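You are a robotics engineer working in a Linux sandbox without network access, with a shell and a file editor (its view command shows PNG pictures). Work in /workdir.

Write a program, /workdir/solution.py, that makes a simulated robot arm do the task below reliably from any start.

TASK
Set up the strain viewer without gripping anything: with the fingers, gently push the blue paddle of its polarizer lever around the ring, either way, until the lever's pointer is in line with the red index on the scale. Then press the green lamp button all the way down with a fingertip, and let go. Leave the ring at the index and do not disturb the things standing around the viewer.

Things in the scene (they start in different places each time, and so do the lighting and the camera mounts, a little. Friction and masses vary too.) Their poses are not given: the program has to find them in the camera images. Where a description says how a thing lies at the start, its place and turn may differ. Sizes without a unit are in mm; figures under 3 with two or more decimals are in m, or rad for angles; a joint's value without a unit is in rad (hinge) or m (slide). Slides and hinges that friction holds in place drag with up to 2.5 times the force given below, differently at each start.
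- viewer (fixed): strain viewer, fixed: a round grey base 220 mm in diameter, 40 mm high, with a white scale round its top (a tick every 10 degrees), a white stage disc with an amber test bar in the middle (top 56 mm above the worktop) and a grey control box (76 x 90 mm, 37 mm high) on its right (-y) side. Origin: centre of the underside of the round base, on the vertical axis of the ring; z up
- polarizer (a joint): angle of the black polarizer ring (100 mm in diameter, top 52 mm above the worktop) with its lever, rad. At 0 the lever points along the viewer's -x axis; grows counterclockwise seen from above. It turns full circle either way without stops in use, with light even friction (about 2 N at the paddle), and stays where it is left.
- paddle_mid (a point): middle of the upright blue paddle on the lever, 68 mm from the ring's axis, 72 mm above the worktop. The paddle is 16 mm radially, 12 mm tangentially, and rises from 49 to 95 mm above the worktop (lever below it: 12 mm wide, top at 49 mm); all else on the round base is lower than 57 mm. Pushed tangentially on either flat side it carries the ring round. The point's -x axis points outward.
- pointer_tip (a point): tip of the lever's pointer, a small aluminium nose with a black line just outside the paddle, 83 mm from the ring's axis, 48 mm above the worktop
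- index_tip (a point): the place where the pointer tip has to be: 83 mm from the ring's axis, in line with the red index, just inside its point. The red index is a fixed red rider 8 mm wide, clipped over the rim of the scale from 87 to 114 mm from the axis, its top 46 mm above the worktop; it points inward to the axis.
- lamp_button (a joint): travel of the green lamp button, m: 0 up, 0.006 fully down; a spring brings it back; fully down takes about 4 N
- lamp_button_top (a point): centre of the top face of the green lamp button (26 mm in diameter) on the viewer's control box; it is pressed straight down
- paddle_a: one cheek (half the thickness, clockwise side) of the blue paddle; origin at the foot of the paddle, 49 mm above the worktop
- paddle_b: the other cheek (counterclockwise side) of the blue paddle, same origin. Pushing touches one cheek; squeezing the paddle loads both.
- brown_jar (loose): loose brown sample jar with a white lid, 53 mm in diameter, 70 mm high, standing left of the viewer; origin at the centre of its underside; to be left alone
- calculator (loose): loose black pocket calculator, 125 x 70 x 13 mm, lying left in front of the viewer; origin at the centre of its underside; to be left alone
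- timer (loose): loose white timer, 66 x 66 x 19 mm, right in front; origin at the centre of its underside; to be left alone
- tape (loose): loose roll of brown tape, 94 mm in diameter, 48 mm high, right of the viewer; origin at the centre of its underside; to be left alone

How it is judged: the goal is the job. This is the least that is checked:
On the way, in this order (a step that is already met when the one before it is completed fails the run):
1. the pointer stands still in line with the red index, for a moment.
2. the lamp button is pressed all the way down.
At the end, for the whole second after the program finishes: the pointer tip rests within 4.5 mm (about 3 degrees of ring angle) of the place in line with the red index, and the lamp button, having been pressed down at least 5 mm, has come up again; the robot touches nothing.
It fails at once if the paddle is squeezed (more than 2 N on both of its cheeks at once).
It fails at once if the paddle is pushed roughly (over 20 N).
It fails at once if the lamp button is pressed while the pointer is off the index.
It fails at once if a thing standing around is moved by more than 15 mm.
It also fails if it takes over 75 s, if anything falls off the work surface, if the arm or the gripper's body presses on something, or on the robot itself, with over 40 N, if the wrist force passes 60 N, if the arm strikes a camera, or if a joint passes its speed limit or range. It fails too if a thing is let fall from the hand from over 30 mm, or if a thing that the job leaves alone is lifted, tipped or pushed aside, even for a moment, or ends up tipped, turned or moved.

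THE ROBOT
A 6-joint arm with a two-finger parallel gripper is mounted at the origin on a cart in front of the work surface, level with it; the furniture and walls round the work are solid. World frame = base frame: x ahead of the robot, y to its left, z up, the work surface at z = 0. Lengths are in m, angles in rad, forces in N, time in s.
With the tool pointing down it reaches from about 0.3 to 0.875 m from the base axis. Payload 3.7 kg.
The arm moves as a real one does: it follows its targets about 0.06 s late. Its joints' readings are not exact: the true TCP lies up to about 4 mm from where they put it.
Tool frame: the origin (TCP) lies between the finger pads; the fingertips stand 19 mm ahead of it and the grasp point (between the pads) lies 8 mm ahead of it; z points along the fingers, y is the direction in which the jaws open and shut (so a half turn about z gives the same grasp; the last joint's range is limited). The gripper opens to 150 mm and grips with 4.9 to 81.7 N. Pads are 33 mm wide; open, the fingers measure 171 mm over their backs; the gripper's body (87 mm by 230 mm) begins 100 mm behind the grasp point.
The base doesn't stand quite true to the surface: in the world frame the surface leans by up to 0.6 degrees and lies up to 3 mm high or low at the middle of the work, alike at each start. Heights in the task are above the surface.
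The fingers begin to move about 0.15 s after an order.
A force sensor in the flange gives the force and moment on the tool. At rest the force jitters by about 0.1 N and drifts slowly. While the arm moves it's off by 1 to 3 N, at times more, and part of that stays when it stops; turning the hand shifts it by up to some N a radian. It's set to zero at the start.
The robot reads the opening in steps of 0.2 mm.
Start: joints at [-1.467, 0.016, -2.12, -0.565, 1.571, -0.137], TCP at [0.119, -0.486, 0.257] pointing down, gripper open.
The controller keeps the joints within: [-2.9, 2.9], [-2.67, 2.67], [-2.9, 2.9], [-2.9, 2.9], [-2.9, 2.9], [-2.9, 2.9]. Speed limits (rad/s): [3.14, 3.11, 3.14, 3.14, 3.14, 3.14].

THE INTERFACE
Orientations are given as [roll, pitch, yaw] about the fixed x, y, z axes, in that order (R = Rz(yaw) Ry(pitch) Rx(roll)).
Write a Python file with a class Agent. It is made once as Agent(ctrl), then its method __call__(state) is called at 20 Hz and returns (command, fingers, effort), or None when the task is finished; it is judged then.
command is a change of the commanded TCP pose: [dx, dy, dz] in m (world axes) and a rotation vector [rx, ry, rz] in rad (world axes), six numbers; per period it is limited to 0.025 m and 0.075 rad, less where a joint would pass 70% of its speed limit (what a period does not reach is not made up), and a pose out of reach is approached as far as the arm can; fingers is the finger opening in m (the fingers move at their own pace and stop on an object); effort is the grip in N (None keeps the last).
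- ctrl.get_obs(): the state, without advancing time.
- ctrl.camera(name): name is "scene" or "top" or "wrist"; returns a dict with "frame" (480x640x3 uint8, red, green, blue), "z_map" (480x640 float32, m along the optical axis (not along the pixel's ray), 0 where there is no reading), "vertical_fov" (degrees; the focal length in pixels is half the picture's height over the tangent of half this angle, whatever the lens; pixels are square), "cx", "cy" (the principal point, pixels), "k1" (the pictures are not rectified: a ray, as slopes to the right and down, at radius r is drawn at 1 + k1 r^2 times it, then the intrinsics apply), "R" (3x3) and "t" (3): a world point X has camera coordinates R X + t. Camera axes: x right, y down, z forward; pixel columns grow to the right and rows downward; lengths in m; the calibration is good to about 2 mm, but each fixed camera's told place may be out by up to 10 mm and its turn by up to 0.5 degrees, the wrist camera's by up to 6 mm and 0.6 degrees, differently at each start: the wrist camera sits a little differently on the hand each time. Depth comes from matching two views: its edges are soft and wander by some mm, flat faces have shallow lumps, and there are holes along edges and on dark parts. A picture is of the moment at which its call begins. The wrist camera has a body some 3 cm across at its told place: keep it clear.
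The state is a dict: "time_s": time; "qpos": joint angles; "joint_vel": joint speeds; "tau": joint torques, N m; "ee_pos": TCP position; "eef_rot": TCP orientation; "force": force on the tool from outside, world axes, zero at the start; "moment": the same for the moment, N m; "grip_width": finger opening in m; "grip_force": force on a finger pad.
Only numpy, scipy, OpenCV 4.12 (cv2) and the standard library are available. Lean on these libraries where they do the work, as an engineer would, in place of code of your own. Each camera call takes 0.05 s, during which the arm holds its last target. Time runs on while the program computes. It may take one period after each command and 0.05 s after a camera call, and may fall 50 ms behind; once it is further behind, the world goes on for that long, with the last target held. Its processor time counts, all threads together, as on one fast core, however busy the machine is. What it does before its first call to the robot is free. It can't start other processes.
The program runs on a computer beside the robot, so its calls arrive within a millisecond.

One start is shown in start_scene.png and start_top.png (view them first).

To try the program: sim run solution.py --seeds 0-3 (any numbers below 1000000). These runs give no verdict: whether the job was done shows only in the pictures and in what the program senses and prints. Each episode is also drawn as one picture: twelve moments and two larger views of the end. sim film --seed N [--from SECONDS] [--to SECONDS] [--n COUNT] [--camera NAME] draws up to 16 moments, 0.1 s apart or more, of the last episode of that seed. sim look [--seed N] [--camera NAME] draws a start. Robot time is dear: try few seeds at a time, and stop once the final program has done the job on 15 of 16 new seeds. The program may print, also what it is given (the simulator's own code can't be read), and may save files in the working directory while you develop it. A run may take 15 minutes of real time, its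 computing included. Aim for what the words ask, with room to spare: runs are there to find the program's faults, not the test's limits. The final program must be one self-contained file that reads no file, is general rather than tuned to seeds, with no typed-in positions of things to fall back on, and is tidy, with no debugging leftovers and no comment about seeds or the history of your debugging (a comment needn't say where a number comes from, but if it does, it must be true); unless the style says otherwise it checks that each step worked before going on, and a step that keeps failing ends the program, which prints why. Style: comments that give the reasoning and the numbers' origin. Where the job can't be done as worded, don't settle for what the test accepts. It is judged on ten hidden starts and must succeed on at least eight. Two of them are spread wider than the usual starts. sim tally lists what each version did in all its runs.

View /workdir/start_scene.png

View /workdir/start_top.png

```bash
cd /workdir; ls -la; sim --help; sim run --help; sim look --help; sim film --help; nproc
```

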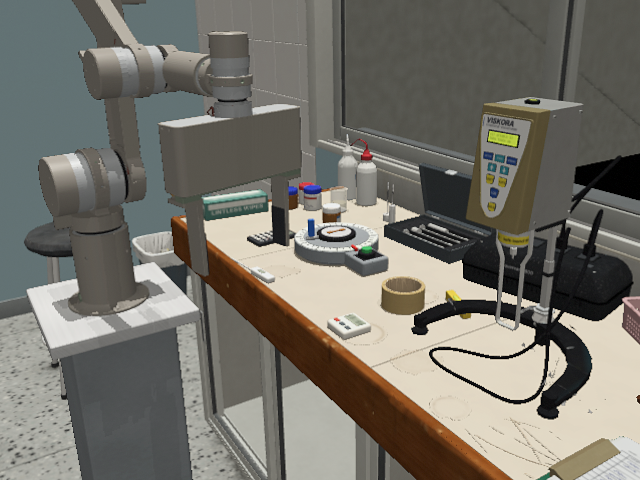

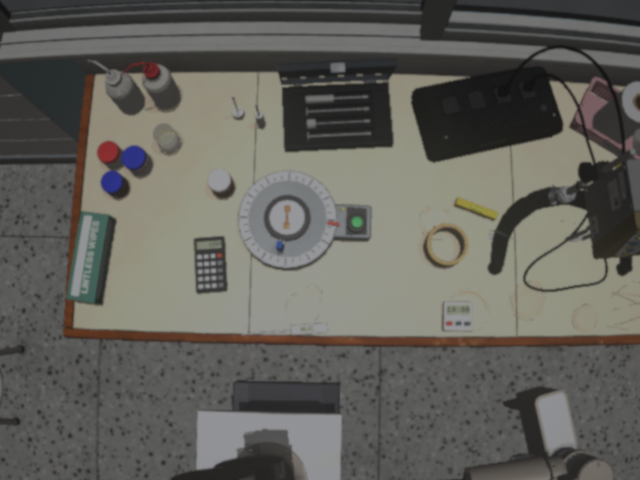

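```text
total 708
drwxr-xr-x  3 agent agent   4096 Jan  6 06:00 .
drwxr-xr-x 23 root  root    4096 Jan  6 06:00 ..
drwxr-xr-x  2 agent agent   4096 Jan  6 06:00 pics
-rw-r--r--  1 agent agent 406242 Jan  1  1970 start_scene.png
-rw-r--r--  1 agent agent 301541 Jan  1  1970 start_top.png
usage: sim [-h] {run,look,film,tally} ...

positional arguments:
  {run,look,film,tally}

options:
  -h, --help            show this help message and exit
usage: sim run [-h] [--seeds SEEDS] [--film] program

positional arguments:
  program

options:
  -h, --help     show this help message and exit
  --seeds SEEDS
  --film
usage: sim look [-h] [--seed SEED] [--camera CAMERA]

options:
  -h, --help       show this help message and exit
  --seed SEED
  --camera CAMERA
usage: sim film [-h] [--seed SEED] [--from START] [--to STOP] [--n N]
                [--camera CAMERA]

options:
  -h, --help       show this help message and exit
  --seed SEED
  --from START
  --to STOP
  --n N
  --camera CAMERA
4
```

```bash
cd /workdir; cat > probe.py <<'E'
import numpy as np, pickle, time
class Agent:
    def __init__(s, ctrl):
        s.c=ctrl; s.n=0
    def __call__(s, st):
        print(st)
        d={n:s.c.camera(n) for n in ("scene","top","wrist")}
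        d['st']=st
        for n in ("scene","top","wrist"):
            print(n,{k:v for k,v in d[n].items() if k not in('frame','z_map')}, -d[n]['R'].T@d[n]['t'])
        pickle.dump(d,open('probe_%d.pkl'%int(abs(d['top']['t'][0])*1e6),'wb'))
        return None
E
sim run probe.py --seeds 0; sim look --seed 1 --camera top; sim look --seed 0 --camera wrist; ls . pics; python3 -c "import matplotlib, cv2, scipy; print(cv2.__version__)"
```

```text
seed 0: ran (1.45 s)
  peaks (forces smoothed over 0.04 s; joint_speed as a share of its limit): {'wrist_N': 0.02, 'joint_speed': 0.0}
  printed:
    {'time_s': 0.0, 'qpos': array([-1.46681334,  0.01616734, -2.11961846, -0.56426821,  1.57080032,
           -0.13683193]), 'joint_vel': array([ 0.00158441, -0.0030909 , -0.00329872, -0.00118387, -0.00256461,
           -0.00026798]), 'tau': array([ 5.08906730e-02, -2.10764602e+01,  1.82490452e+01, -4.77295463e+00,
           -2.85857080e-03,  4.50125662e-03]), 'ee_pos': array([ 0.11923842, -0.48540877,  0.25729072]), 'eef_rot': array([-3.14149032e+00,  7.13971448e-04, -1.32998137e+00]), 'force': array([0., 0., 0.]), 'moment': array([-7.20445265e-05, -1.01368950e-03,  6.13191323e-04]), 'grip_force': 0.0, 'grip_width': 0.149947}
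    scene {'vertical_fov': 40.85586585037587, 'cx': 332.3069515814793, 'cy': 236.85184762021424, 'k1': 0.01401757755679654, 'R': array([[ 0.85884531, -0.51093972, -0.03640522],
           [-0.2030949 , -0.27441421, -0.93991984],
           [ 0.47025227,  0.81463946, -0.33944861]]), 't': array([-0.48195453,  0.14799137,  1.45404905])} [-0.23978919 -1.39016451  0.61512929]
    top {'vertical_fov': 41.65628116393013, 'cx': 315.89679620611844, 'cy': 235.5585830854494, 'k1': -0.21644515307356157, 'R': array([[-2.29500728e-04, -9.99999878e-01,  4.37127323e-04],
           [-9.87139362e-01,  1.56669179e-04, -1.59861987e-01],
           [ 1.59861899e-01, -4.68194030e-04, -9.87139278e-01]]), 't': array([-0.07563667,  0.53092654,  1.30525566])} [ 0.31542048 -0.07510873  1.37337716]
    wrist {'vertical_fov': 53.496407239975106, 'cx': 308.5650477953449, 'cy': 235.06644809278967, 'k1': -0.03275260883689051, 'R': array([[-9.71212024e-01, -2.38216421e-01,  3.77105375e-04],
           [-2.30435515e-01,  9.39888095e-01,  2.52011591e-01],
           [-6.03877360e-02,  2.44669789e-01, -9.67724142e-01]]), 't': array([0.00157105, 0.44981229, 0.57862105])} [ 0.14012017 -0.56397005  0.44658706]
1 run
picture: /workdir/pics/look_1.png
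picture: /workdir/pics/look_2.png
.:
pics
probe.py
probe_75636.pkl
start_scene.png
start_top.png

pics:
look_1.png
look_2.png
Traceback (most recent call last):
  File "<string>", line 1, in <module>
    import matplotlib, cv2, scipy; print(cv2.__version__)
    ^^^^^^^^^^^^^^^^^^^^^^^^^^^^^
ModuleNotFoundError: No module named 'matplotlib'
```

View /workdir/pics/look_1.png

View /workdir/pics/look_2.png

```bash
cd /workdir; python3 -c "import cv2, scipy; print(cv2.__version__)"; for s in 2 3 4 5 6 7; do sim look --seed $s --camera top; done
```

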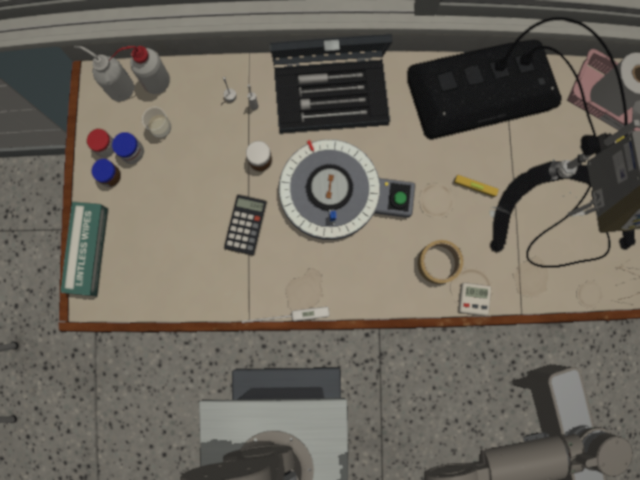

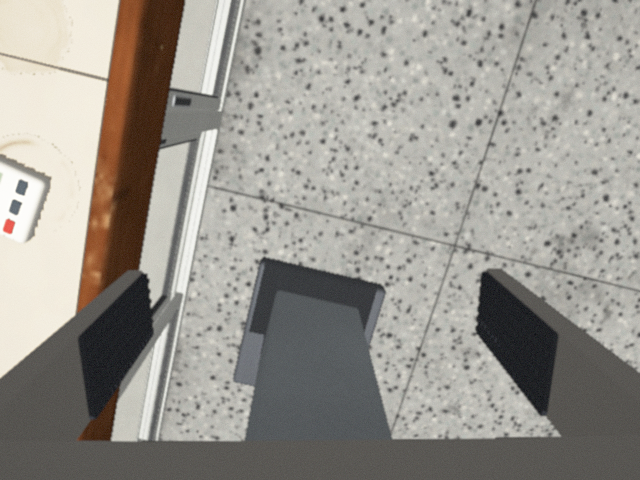

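```text
4.12.0
picture: /workdir/pics/look_3.png
picture: /workdir/pics/look_4.png
picture: /workdir/pics/look_5.png
picture: /workdir/pics/look_6.png
picture: /workdir/pics/look_7.png
picture: /workdir/pics/look_8.png
```

```bash
cd /workdir; python3 -c "
import cv2,numpy as np
im=[cv2.imread(f'pics/look_{i}.png') for i in range(3,9)]
cv2.imwrite('m.png',np.vstack([np.hstack(im[:3]),np.hstack(im[3:])]))"
```

View /workdir/m.png

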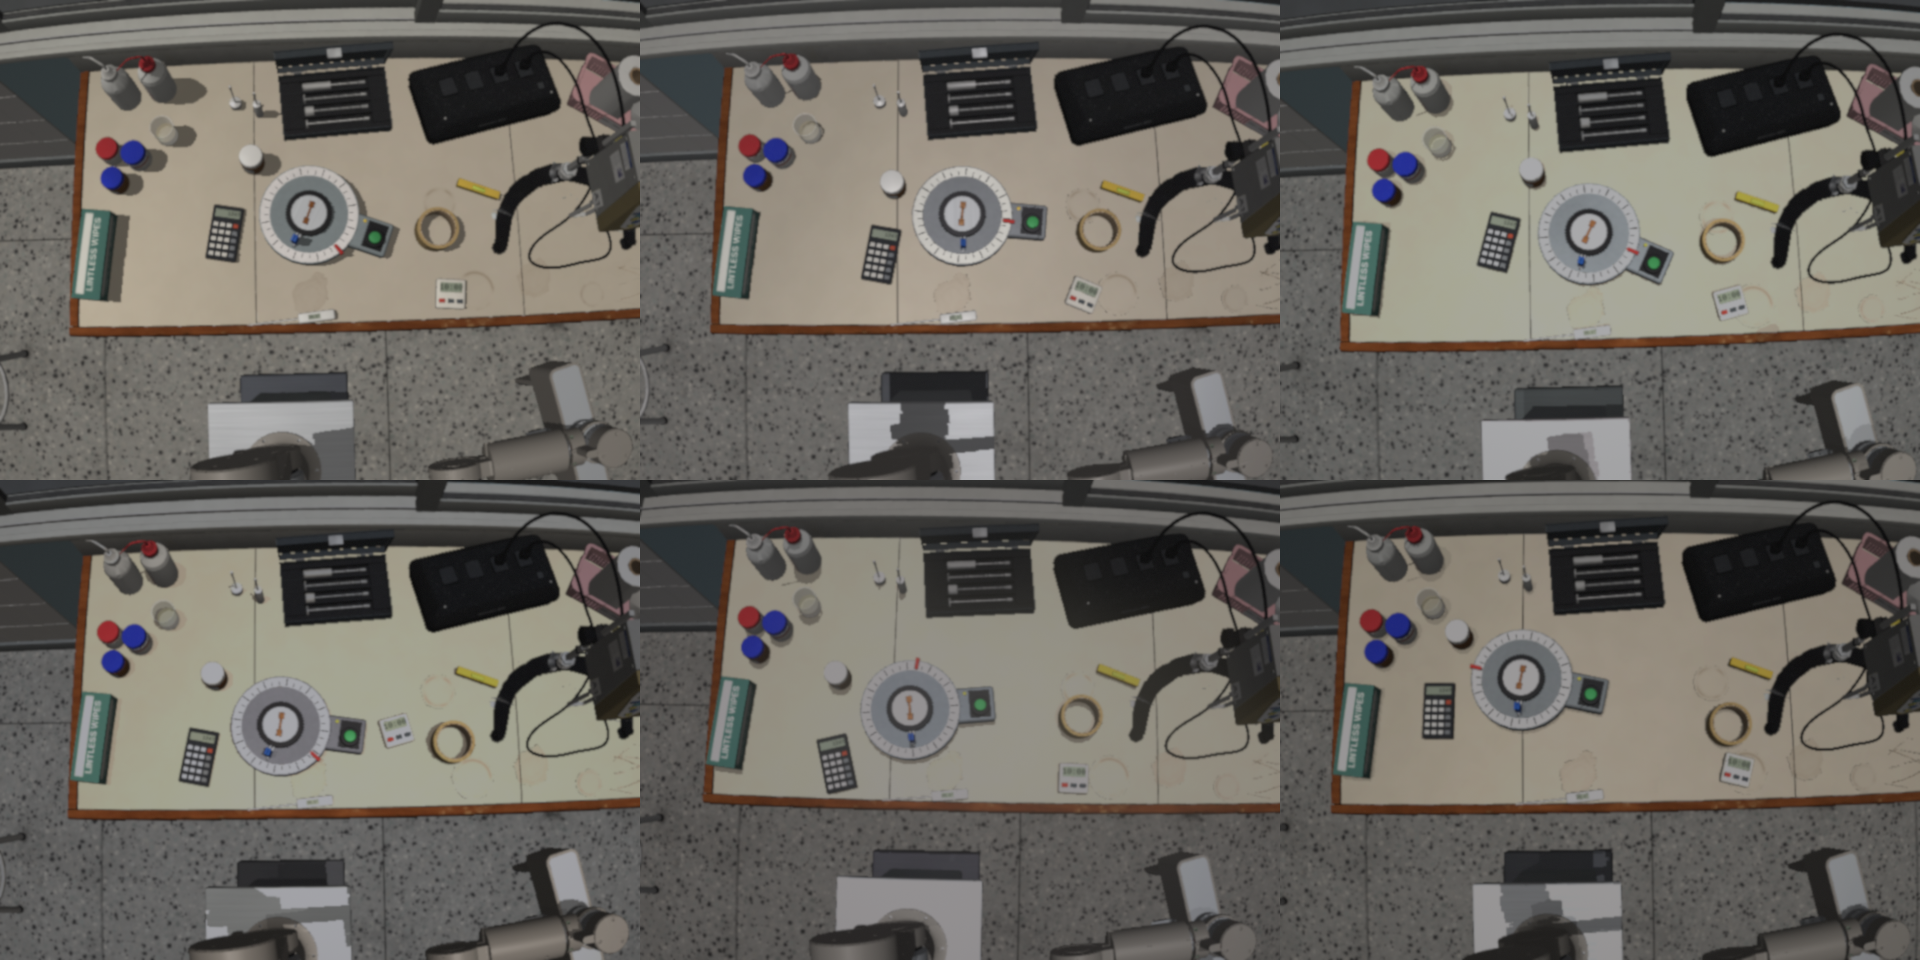

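```bash
cd /workdir; cat > lib.py <<'E'
import numpy as np, cv2
def K(c):
    f=240/np.tan(np.radians(c['vertical_fov'])/2)
    return np.array([[f,0,c['cx']],[0,f,c['cy']],[0,0,1]])
def cloud(c):
    u,v=np.meshgrid(np.arange(640.),np.arange(480.))
    p=cv2.undistortPoints(np.stack([u,v],-1).reshape(-1,1,2),K(c),np.array([c['k1'],0,0,0])).reshape(480,640,2)
    X=np.dstack([p,np.ones((480,640))])*c['z_map'][...,None]
    W=(X-c['t'])@c['R']; W[c['z_map']<=0]=np.nan
    return W
def hm(z,lo,hi):
    a=cv2.applyColorMap(np.uint8(np.clip((np.nan_to_num(z,nan=lo)-lo)/(hi-lo),0,1)*255),cv2.COLORMAP_TURBO); a[np.isnan(z)]=0; return a
E
python3 -c "
from lib import *
import pickle,glob
d=pickle.load(open(glob.glob('probe_*.pkl')[0],'rb'))
W=cloud(d['top']);S=cloud(d['scene'])
cv2.imwrite('m.png',np.vstack([np.hstack([hm(W[...,2],-.02,.1),hm(W[...,2],-.02,.3)]),np.hstack([hm(S[...,2],-.02,.3),d['top']['frame'][...,::-1]])]))
print(W[218,288],W[70,337],W[80,337],W[80,150],W[110,258],W[222,357],W[300,200],W[200,620])
"
```

View /workdir/m.png

```text
[ 0.56534016 -0.01672056  0.06256247] [ 0.90654855 -0.12330779  0.05353107] [ 0.89230934 -0.12394486  0.02974468] [0.87255439 0.2918005  0.08963985] [0.82839103 0.05691769 0.00669078] [ 0.56032106 -0.16395048  0.04304624] [0.39437175 0.17646926 0.00894015] [ 0.54400674 -0.60992914  0.35216856]
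```

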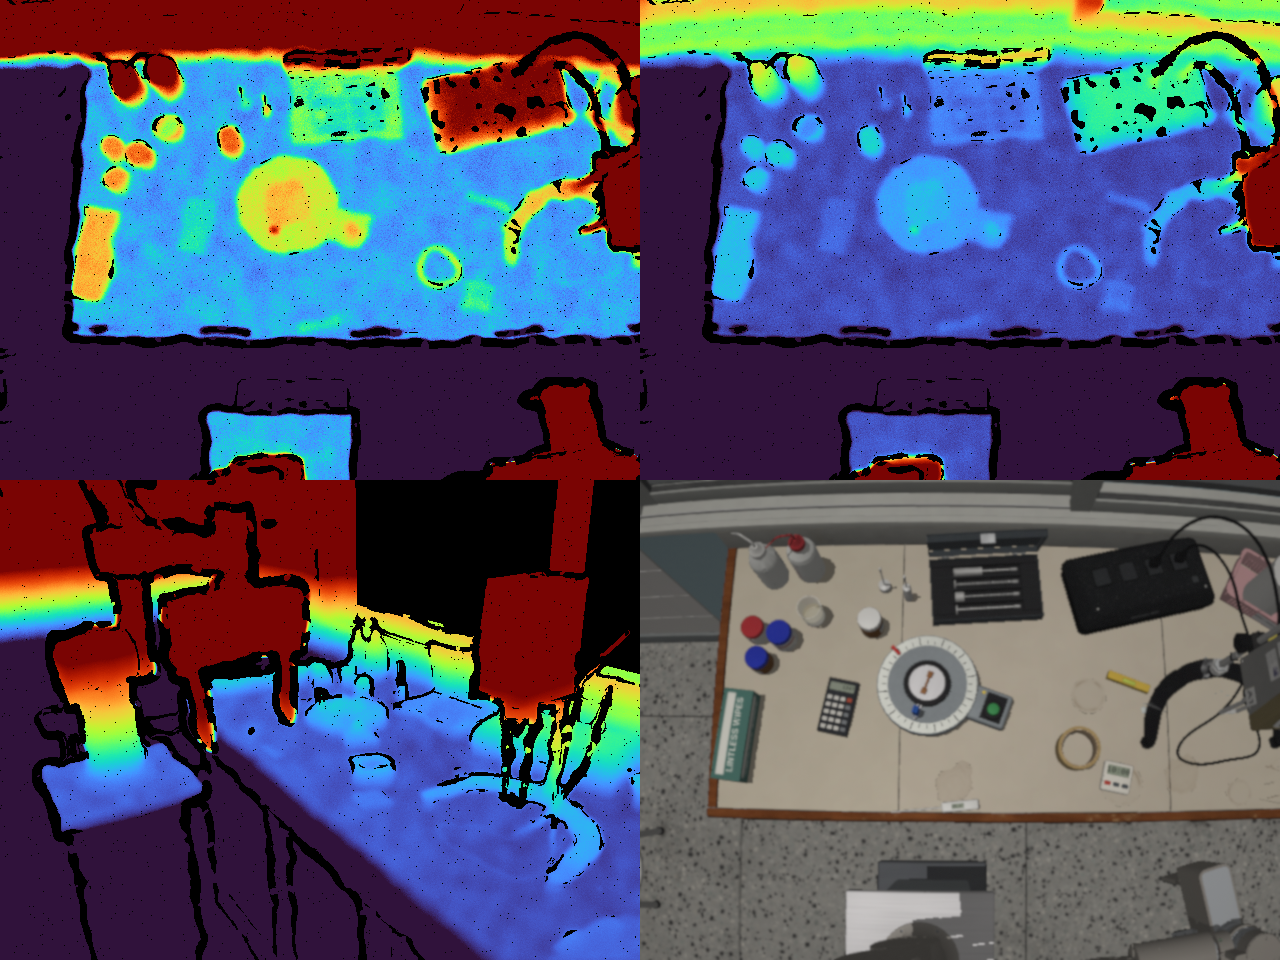

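```bash
cd /workdir; cat > probe.py <<'E'
import numpy as np, pickle, cv2
from scipy.spatial.transform import Rotation as Rot
class Agent:
    def __init__(s, ctrl):
        s.c=ctrl; s.g=s.run(); s.w=0.15; s.d={}
    def __call__(s, st):
        s.st=st
        return next(s.g,None)
    def move(s,p,yaw,T):
        p0,y0=s.p.copy(),s.yaw
        n=int(T*20)
        for i in range(1,n+1):
            a=i/n; a=a*a*(3-2*a)
            q=p0+a*(np.array(p)-p0); y=y0+a*(yaw-y0)
            R=Rot.from_euler('xyz',[np.pi,0,y])
            c=np.r_[q-s.p,(R*s.R.inv()).as_rotvec()]
            s.p,s.yaw,s.R=q,y,R
            yield c,s.w,10
        for i in range(10): yield np.zeros(6),s.w,10
        print(s.st['time_s'],s.st['ee_pos']-s.p,s.st['eef_rot'],s.yaw,s.st['qpos'],s.st['force'],s.st['grip_width'],s.st['grip_force'])
    def snap(s,k):
        s.d[k]={n:s.c.camera(n) for n in ("scene","top","wrist")}; s.d[k]['st']=s.st
    def run(s):
        s.p=s.st['ee_pos'].copy(); s.yaw=s.st['eef_rot'][2]; s.R=Rot.from_euler('xyz',s.st['eef_rot'])
        s.snap('start')
        yield from s.move([0.565,-0.03,0.2],-np.pi/2,3); s.snap('a')
        yield from s.move([0.565,-0.03,0.2],0,2); s.snap('b')
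        yield from s.move([0.565,-0.03,0.2],np.pi/2,2); s.snap('c')
        s.w=0
        yield from s.move([0.565,-0.03,0.14],np.pi/2,2); s.snap('d')
        yield from s.move([0.52,-0.15,0.10],0,2.5); s.snap('e')
        yield from s.move([0.45,-0.2,0.13],-1.0,2); s.snap('f')
        pickle.dump(s.d,open('p2.pkl','wb'))
E
sim run probe.py --seeds 0; python3 -c "
from lib import *
import pickle,glob
d=pickle.load(open('p2.pkl','rb'))
im=[d[k]['wrist']['frame'][...,::-1] for k in 'abcdef']
cv2.imwrite('m.png',np.vstack([np.hstack(im[:3]),np.hstack(im[3:])]))
im=[hm(cloud(d[k]['wrist'])[...,2],-.01,.12) for k in 'abcdef']
cv2.imwrite('m2.png',np.vstack([np.hstack(im[:3]),np.hstack(im[3:])]))
"
```

View /workdir/m.png

View /workdir/m2.png

```text
seed 0: ran (18.85 s)
  peaks (forces smoothed over 0.04 s; joint_speed as a share of its limit): {'wrist_N': 0.61, 'joint_speed': 0.37}
  printed:
    3.65 [-6.81894622e-05 -7.61921224e-06  1.74046587e-04] [ 3.14141431e+00 -7.36109176e-04 -1.57063176e+00] -1.5707963267948966 [-0.17358478  0.25798012 -2.04526506 -0.73240046  1.57004047  1.39704706] [ 1.59747889 -0.9468829  -0.04829969] 0.149947 0.0
    6.3 [ 9.51350603e-05 -1.77391857e-04  2.71659740e-04] [ 3.14141603e+00 -7.14451839e-04 -5.55759848e-05] 0.0 [-0.17415599  0.25800329 -2.04551484 -0.73345605  1.57074613 -0.17410037] [-10.53399979  -5.04959287  -0.36250007] 0.149947 0.0
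    8.95 [-4.70030594e-05 -1.25502824e-04  1.43923521e-04] [ 3.14149920e+00 -7.44966437e-04  1.57080241e+00] 1.5707963267948966 [-0.17447605  0.25799388 -2.045379   -0.73253926  1.57154621 -1.74527844] [ -6.17721997 -17.41967782   0.0569828 ] 0.149947 0.0
    11.6 [ 1.88250270e-05 -1.33574978e-04  1.48284397e-04] [ 3.14153340e+00 -7.70693338e-04  1.57081976e+00] 1.5707963267948966 [-0.17447876  0.38078599 -2.12288893 -0.93280314  1.5715656  -1.74529853] [ -5.96892266 -17.39495936  -0.11113228] 0.000434 0.0
    14.75 [-9.40951054e-06 -2.69924942e-04  2.40227806e-04] [ 3.14149631e+00 -7.81826522e-04 -2.97946079e-04] 0.0 [-0.40778278  0.44268658 -2.23540062 -1.10804686  1.57101771 -0.40748471] [-10.44788501  -4.90694539   0.11676498] 0.000434 0.0
    17.4 [-3.68107373e-05 -1.79757754e-04  1.56347020e-04] [ 3.14138268e+00 -6.78269352e-04 -1.00014029e+00] -1.0 [-0.55728349  0.28402902 -2.35103907 -1.06479462  1.57031595  0.44285674] [-2.90222522 -0.04726761 -0.07017017] 0.000434 0.0
seed 0 drawn, picture: /workdir/pics/film_2_0.png
1 run
```

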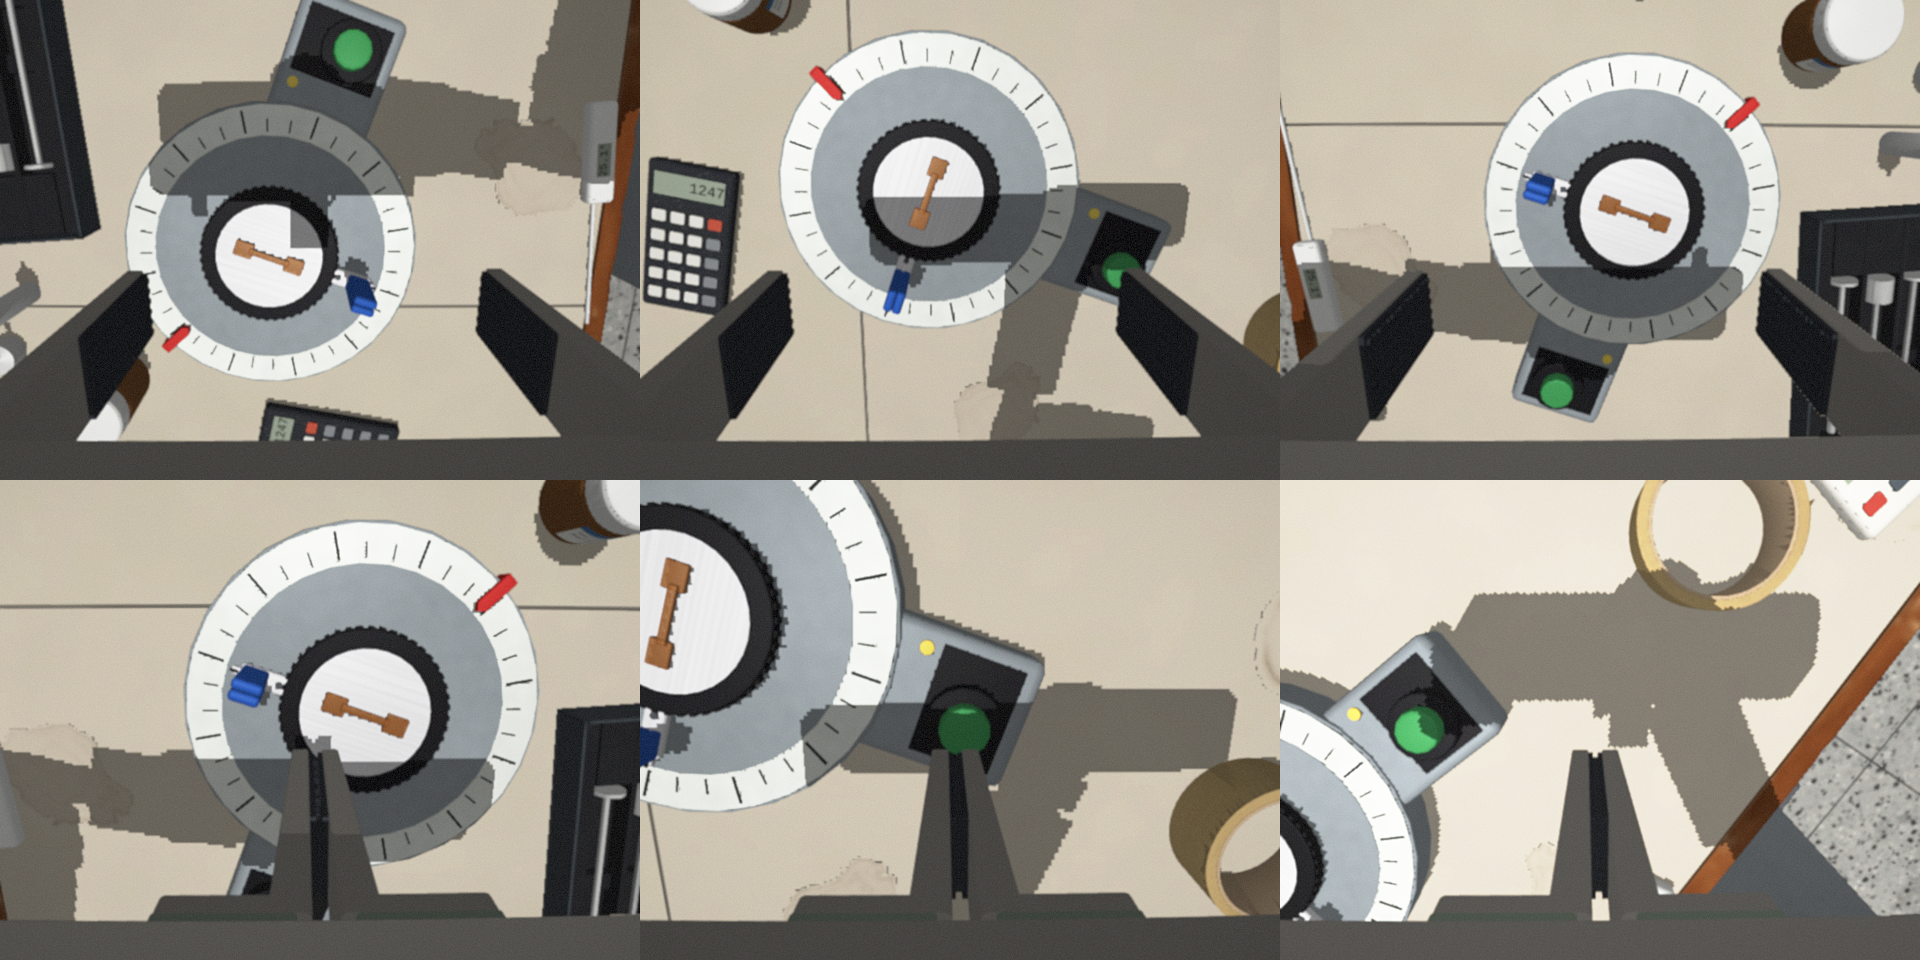

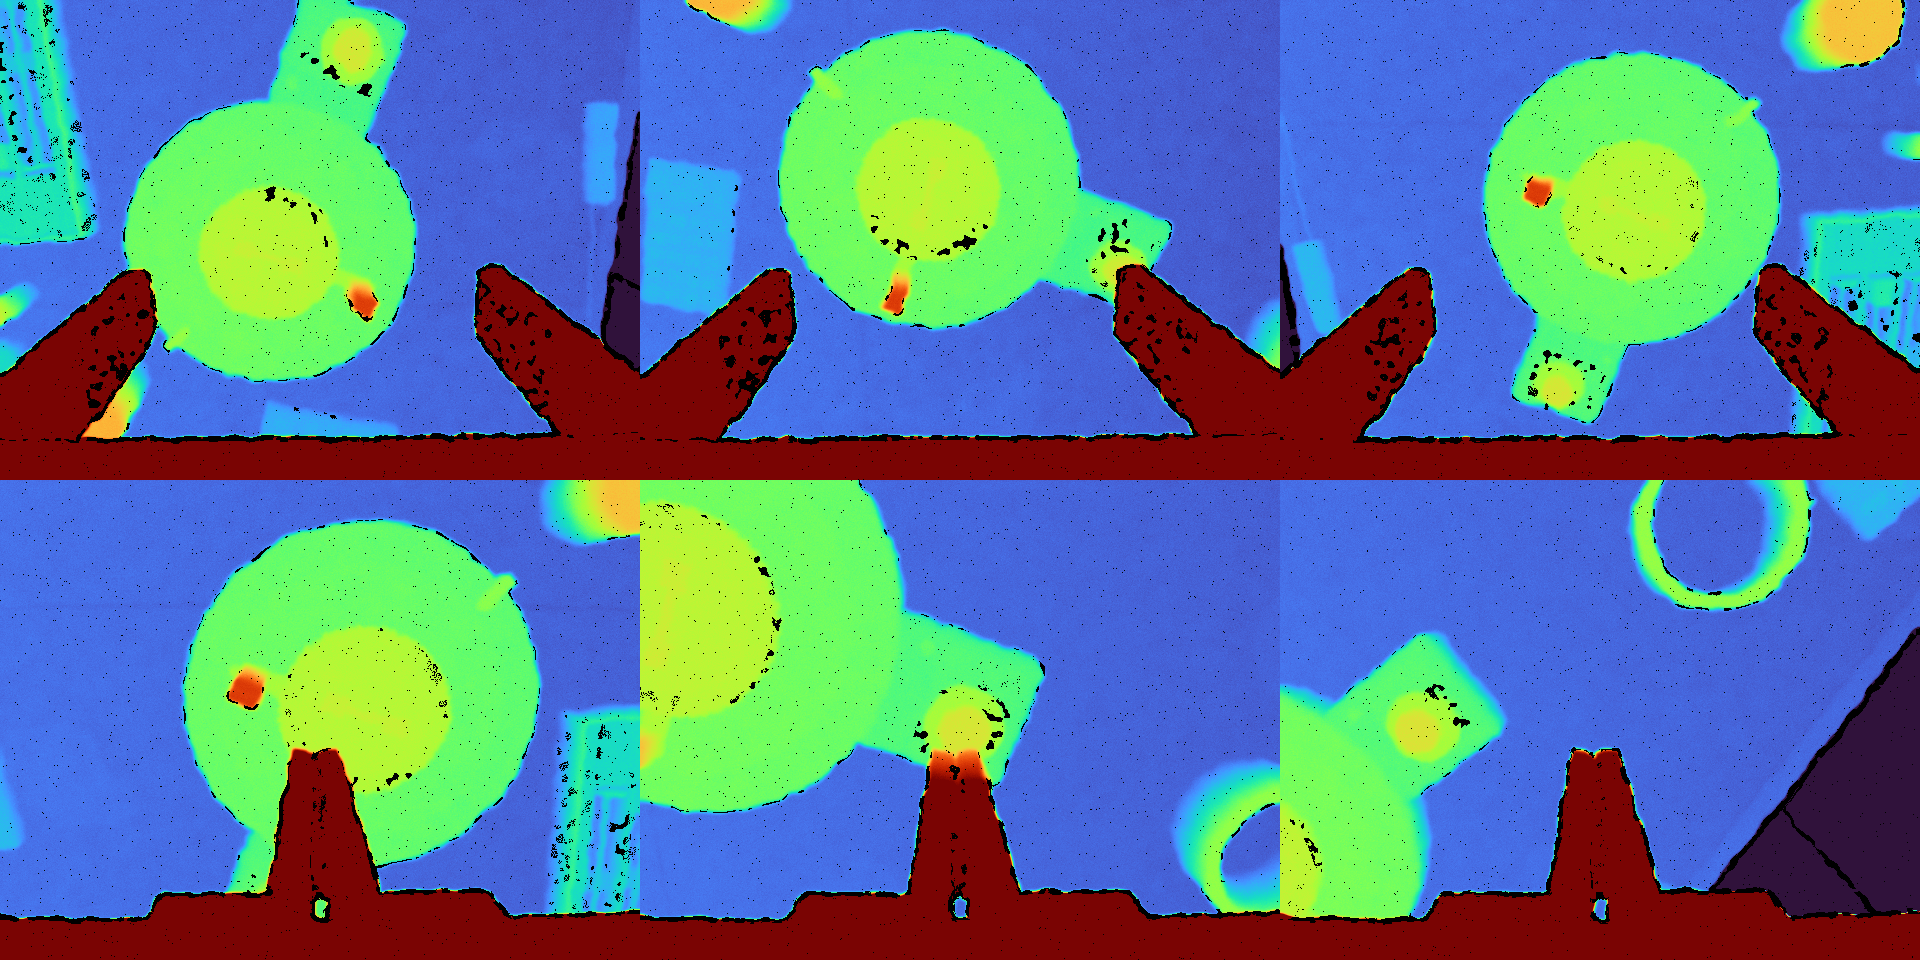

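```bash
cd /workdir; cat > an.py <<'E'
from lib import *
import pickle
from scipy.spatial.transform import Rotation as Rot
np.set_printoptions(precision=4,suppress=True,linewidth=150)
d=pickle.load(open('p2.pkl','rb'))
for k in 'abcdef':
    c=d[k]['wrist']; st=d[k]['st']; W=cloud(c)
    R=Rot.from_euler('xyz',st['eef_rot']).as_matrix()
    print(k,'cam in tool',R.T@(-c['R'].T@c['t']-st['ee_pos']), Rot.from_matrix(R.T@c['R'].T).as_euler('xyz',degrees=True))
    h=cv2.cvtColor(c['frame'],cv2.COLOR_RGB2HSV)
    g=(h[...,0]>50)&(h[...,0]<80)&(h[...,1]>100)&(W[...,2]<.08)
    b=(h[...,0]>100)&(h[...,0]<125)&(h[...,1]>130)&(W[...,2]>.09)&(W[...,2]<.11)
    r=((h[...,0]>170)|(h[...,0]<5))&(h[...,1]>130)&(W[...,2]>.04)&(W[...,2]<.06)
    for n,m in (('g',g),('b',b),('r',r)):
        if m.sum(): print(n,m.sum(),np.nanmedian(W[m],0),np.median(h[m],0))
    if k in 'ef':
        cen=np.nanmedian(W[g],0); rr=np.linalg.norm(W[...,:2]-cen[:2],axis=2)
        print([(i,round(1e3*float(np.nanmedian(W[...,2][(rr>i/1e3)&(rr<(i+2)/1e3)&(W[...,2]<.07)])),1)) for i in range(0,34,2)])
        T=(W-st['ee_pos'])@R
        m=(abs(T[...,1])<.03)&(T[...,2]<.03)&(abs(T[...,0])<.04)
        for z in np.arange(-.07,.03,.005):
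            mm=m&(T[...,2]>z)&(T[...,2]<z+.005)
            if mm.sum()>5: print(round(z,3),mm.sum(),np.percentile(T[mm][:,0],[5,50,95]),np.percentile(T[mm][:,1],[1,50,99]))
im=[cv2.resize(d['f']['wrist']['frame'][140:340,30:370,::-1],None,fx=3,fy=3,interpolation=cv2.INTER_CUBIC),cv2.resize(d['d']['wrist']['frame'][140:340,190:390,::-1],None,fx=3,fy=3,interpolation=cv2.INTER_CUBIC)]
s=cv2.resize(d['e']['scene']['frame'][150:310,200:470,::-1],None,fx=6,fy=6,interpolation=cv2.INTER_CUBIC)
cv2.imwrite('m.png',np.uint8(255*(np.vstack([np.hstack(im),s])/255)**.6))
E
python3 an.py
```

View /workdir/m.png

```text
a cam in tool [ 0.0812 -0.0016 -0.1893] [-14.5618   0.0272  90.0153]
g 1412 [ 0.5385 -0.15    0.0638] [ 67. 136. 159.]
b 381 [0.5303 0.01   0.0992] [110. 186. 160.]
r 279 [0.6688 0.0582 0.0519] [  1. 189. 205.]
b cam in tool [ 0.0811 -0.0016 -0.1892] [-14.5657   0.024   90.0142]
g 704 [ 0.5413 -0.1482  0.0618] [ 67. 141.  76.]
b 362 [0.5281 0.0056 0.0997] [110. 188. 169.]
r 440 [0.6648 0.0537 0.0517] [  1.  180.  216.5]
c cam in tool [ 0.0812 -0.0015 -0.1893] [-14.5656   0.0288  90.0151]
g 1010 [ 0.5392 -0.1571  0.0639] [ 67. 143. 151.]
b 416 [0.5321 0.0035 0.1006] [110. 184. 185.]
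r 383 [0.6698 0.0498 0.05  ] [  1. 187. 213.]
d cam in tool [ 0.0812 -0.0016 -0.1893] [-14.5624   0.026   90.0161]
g 51 [ 0.6272 -0.0673  0.0569] [ 71. 156.  13.]
b 713 [0.5328 0.0038 0.1007] [110. 184. 178.]
r 610 [0.6702 0.0504 0.0503] [  1. 188. 206.]
e cam in tool [ 0.0812 -0.0016 -0.1893] [-14.5626   0.0261  90.0138]
g 2114 [ 0.536  -0.1559  0.065 ] [ 67. 142.  80.]
r 16 [ 0.5374 -0.1406  0.0542] [  3. 217.  10.]
[(0, 65.0), (2, 65.2), (4, 65.3), (6, 65.3), (8, 65.2), (10, 63.1), (12, 56.5), (14, 55.8), (16, 55.2), (18, 51.5), (20, 44.7), (22, 44.2), (24, 43.9), (26, 43.8), (28, 43.7), (30, 43.6), (32, 43.5)]
-0.07 723 [-0.0038  0.0121  0.0129] [-0.0126  0.0047  0.0178]
-0.065 639 [-0.0037  0.0123  0.0133] [-0.0121  0.0048  0.0168]
-0.06 627 [-0.0096  0.012   0.0132] [-0.0123  0.0047  0.0176]
-0.055 755 [-0.0122  0.0107  0.013 ] [-0.0122  0.0038  0.0179]
-0.05 1172 [-0.0142  0.006   0.013 ] [-0.0108  0.002   0.0142]
-0.045 457 [0.0062 0.0122 0.0133] [-0.0115  0.0013  0.0143]
-0.04 402 [0.0058 0.0122 0.013 ] [-0.0122  0.0021  0.015 ]
-0.035 342 [0.0068 0.012  0.013 ] [-0.0124  0.0019  0.0152]
-0.03 319 [0.0057 0.0117 0.0126] [-0.0127  0.002   0.0158]
-0.025 285 [0.0035 0.0117 0.0124] [-0.0129  0.0005  0.0152]
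-0.02 247 [0.0003 0.0115 0.0125] [-0.012   0.001   0.0169]
-0.015 235 [0.0037 0.0114 0.0124] [-0.0098  0.0023  0.0184]
-0.01 220 [0.0083 0.0116 0.0124] [-0.0102  0.0028  0.0164]
-0.005 196 [0.0056 0.0117 0.0124] [-0.0093  0.0039  0.0249]
0.0 201 [0.0069 0.0117 0.0122] [-0.0095  0.0022  0.0187]
0.005 189 [-0.0044  0.0116  0.0122] [-0.0115  0.0026  0.0207]
0.01 105 [0.0023 0.0109 0.0118] [-0.0098  0.0036  0.0193]
0.015 82 [-0.0016  0.0098  0.0111] [-0.011   0.0033  0.0177]
0.02 63 [-0.0111  0.0081  0.0098] [-0.0134  0.0048  0.0214]
0.025 66 [-0.004   0.0072  0.0085] [-0.0111  0.0038  0.02  ]
f cam in tool [ 0.0812 -0.0016 -0.1893] [-14.5638   0.0259  90.0155]
g 1855 [ 0.5348 -0.1541  0.0655] [ 67. 136. 181.]
[(0, 66.7), (2, 66.4), (4, 66.4), (6, 66.2), (8, 65.4), (10, 62.3), (12, 57.0), (14, 56.4), (16, 55.9), (18, 53.2), (20, 46.1), (22, 44.9), (24, 44.6), (26, 44.3), (28, 44.1), (30, 42.8), (32, 43.3)]
-0.07 714 [-0.0038  0.0122  0.013 ] [-0.0117  0.0049  0.0163]
-0.065 626 [-0.006   0.0123  0.0133] [-0.0124  0.0049  0.0153]
-0.06 624 [-0.0107  0.0121  0.0132] [-0.0111  0.0046  0.0175]
-0.055 822 [-0.0133  0.0093  0.013 ] [-0.0097  0.004   0.0159]
-0.05 1205 [-0.0156  0.0037  0.0128] [-0.0096  0.002   0.0133]
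-0.045 469 [0.0022 0.0121 0.0128] [-0.0103  0.0024  0.0158]
-0.04 413 [0.0082 0.012  0.0127] [-0.0107  0.0021  0.0138]
-0.035 354 [0.0081 0.0118 0.0129] [-0.0104  0.0024  0.0161]
-0.03 362 [0.0081 0.0117 0.0127] [-0.0102  0.0016  0.0156]
-0.025 285 [0.003  0.0119 0.0127] [-0.0121  0.0009  0.0149]
-0.02 243 [0.0067 0.0118 0.0126] [-0.0091  0.0013  0.0153]
-0.015 257 [0.0074 0.0117 0.0127] [-0.0095  0.0015  0.0153]
-0.01 238 [0.006  0.0116 0.0126] [-0.0102  0.0016  0.0163]
-0.005 209 [0.0076 0.0117 0.0126] [-0.0101  0.0016  0.0168]
0.0 196 [0.0088 0.0118 0.0125] [-0.0105  0.0017  0.0157]
0.005 148 [0.0004 0.0117 0.0125] [-0.0107  0.0017  0.019 ]
0.01 74 [-0.0059  0.0107  0.012 ] [-0.0119  0.0027  0.0176]
0.015 44 [-0.0058  0.0096  0.0106] [-0.011   0.0033  0.0212]
0.02 25 [-0.0097  0.0072  0.009 ] [-0.0112  0.0006  0.0183]
0.025 19 [-0.0148  0.0043  0.0074] [-0.0117  0.0011  0.0228]
```

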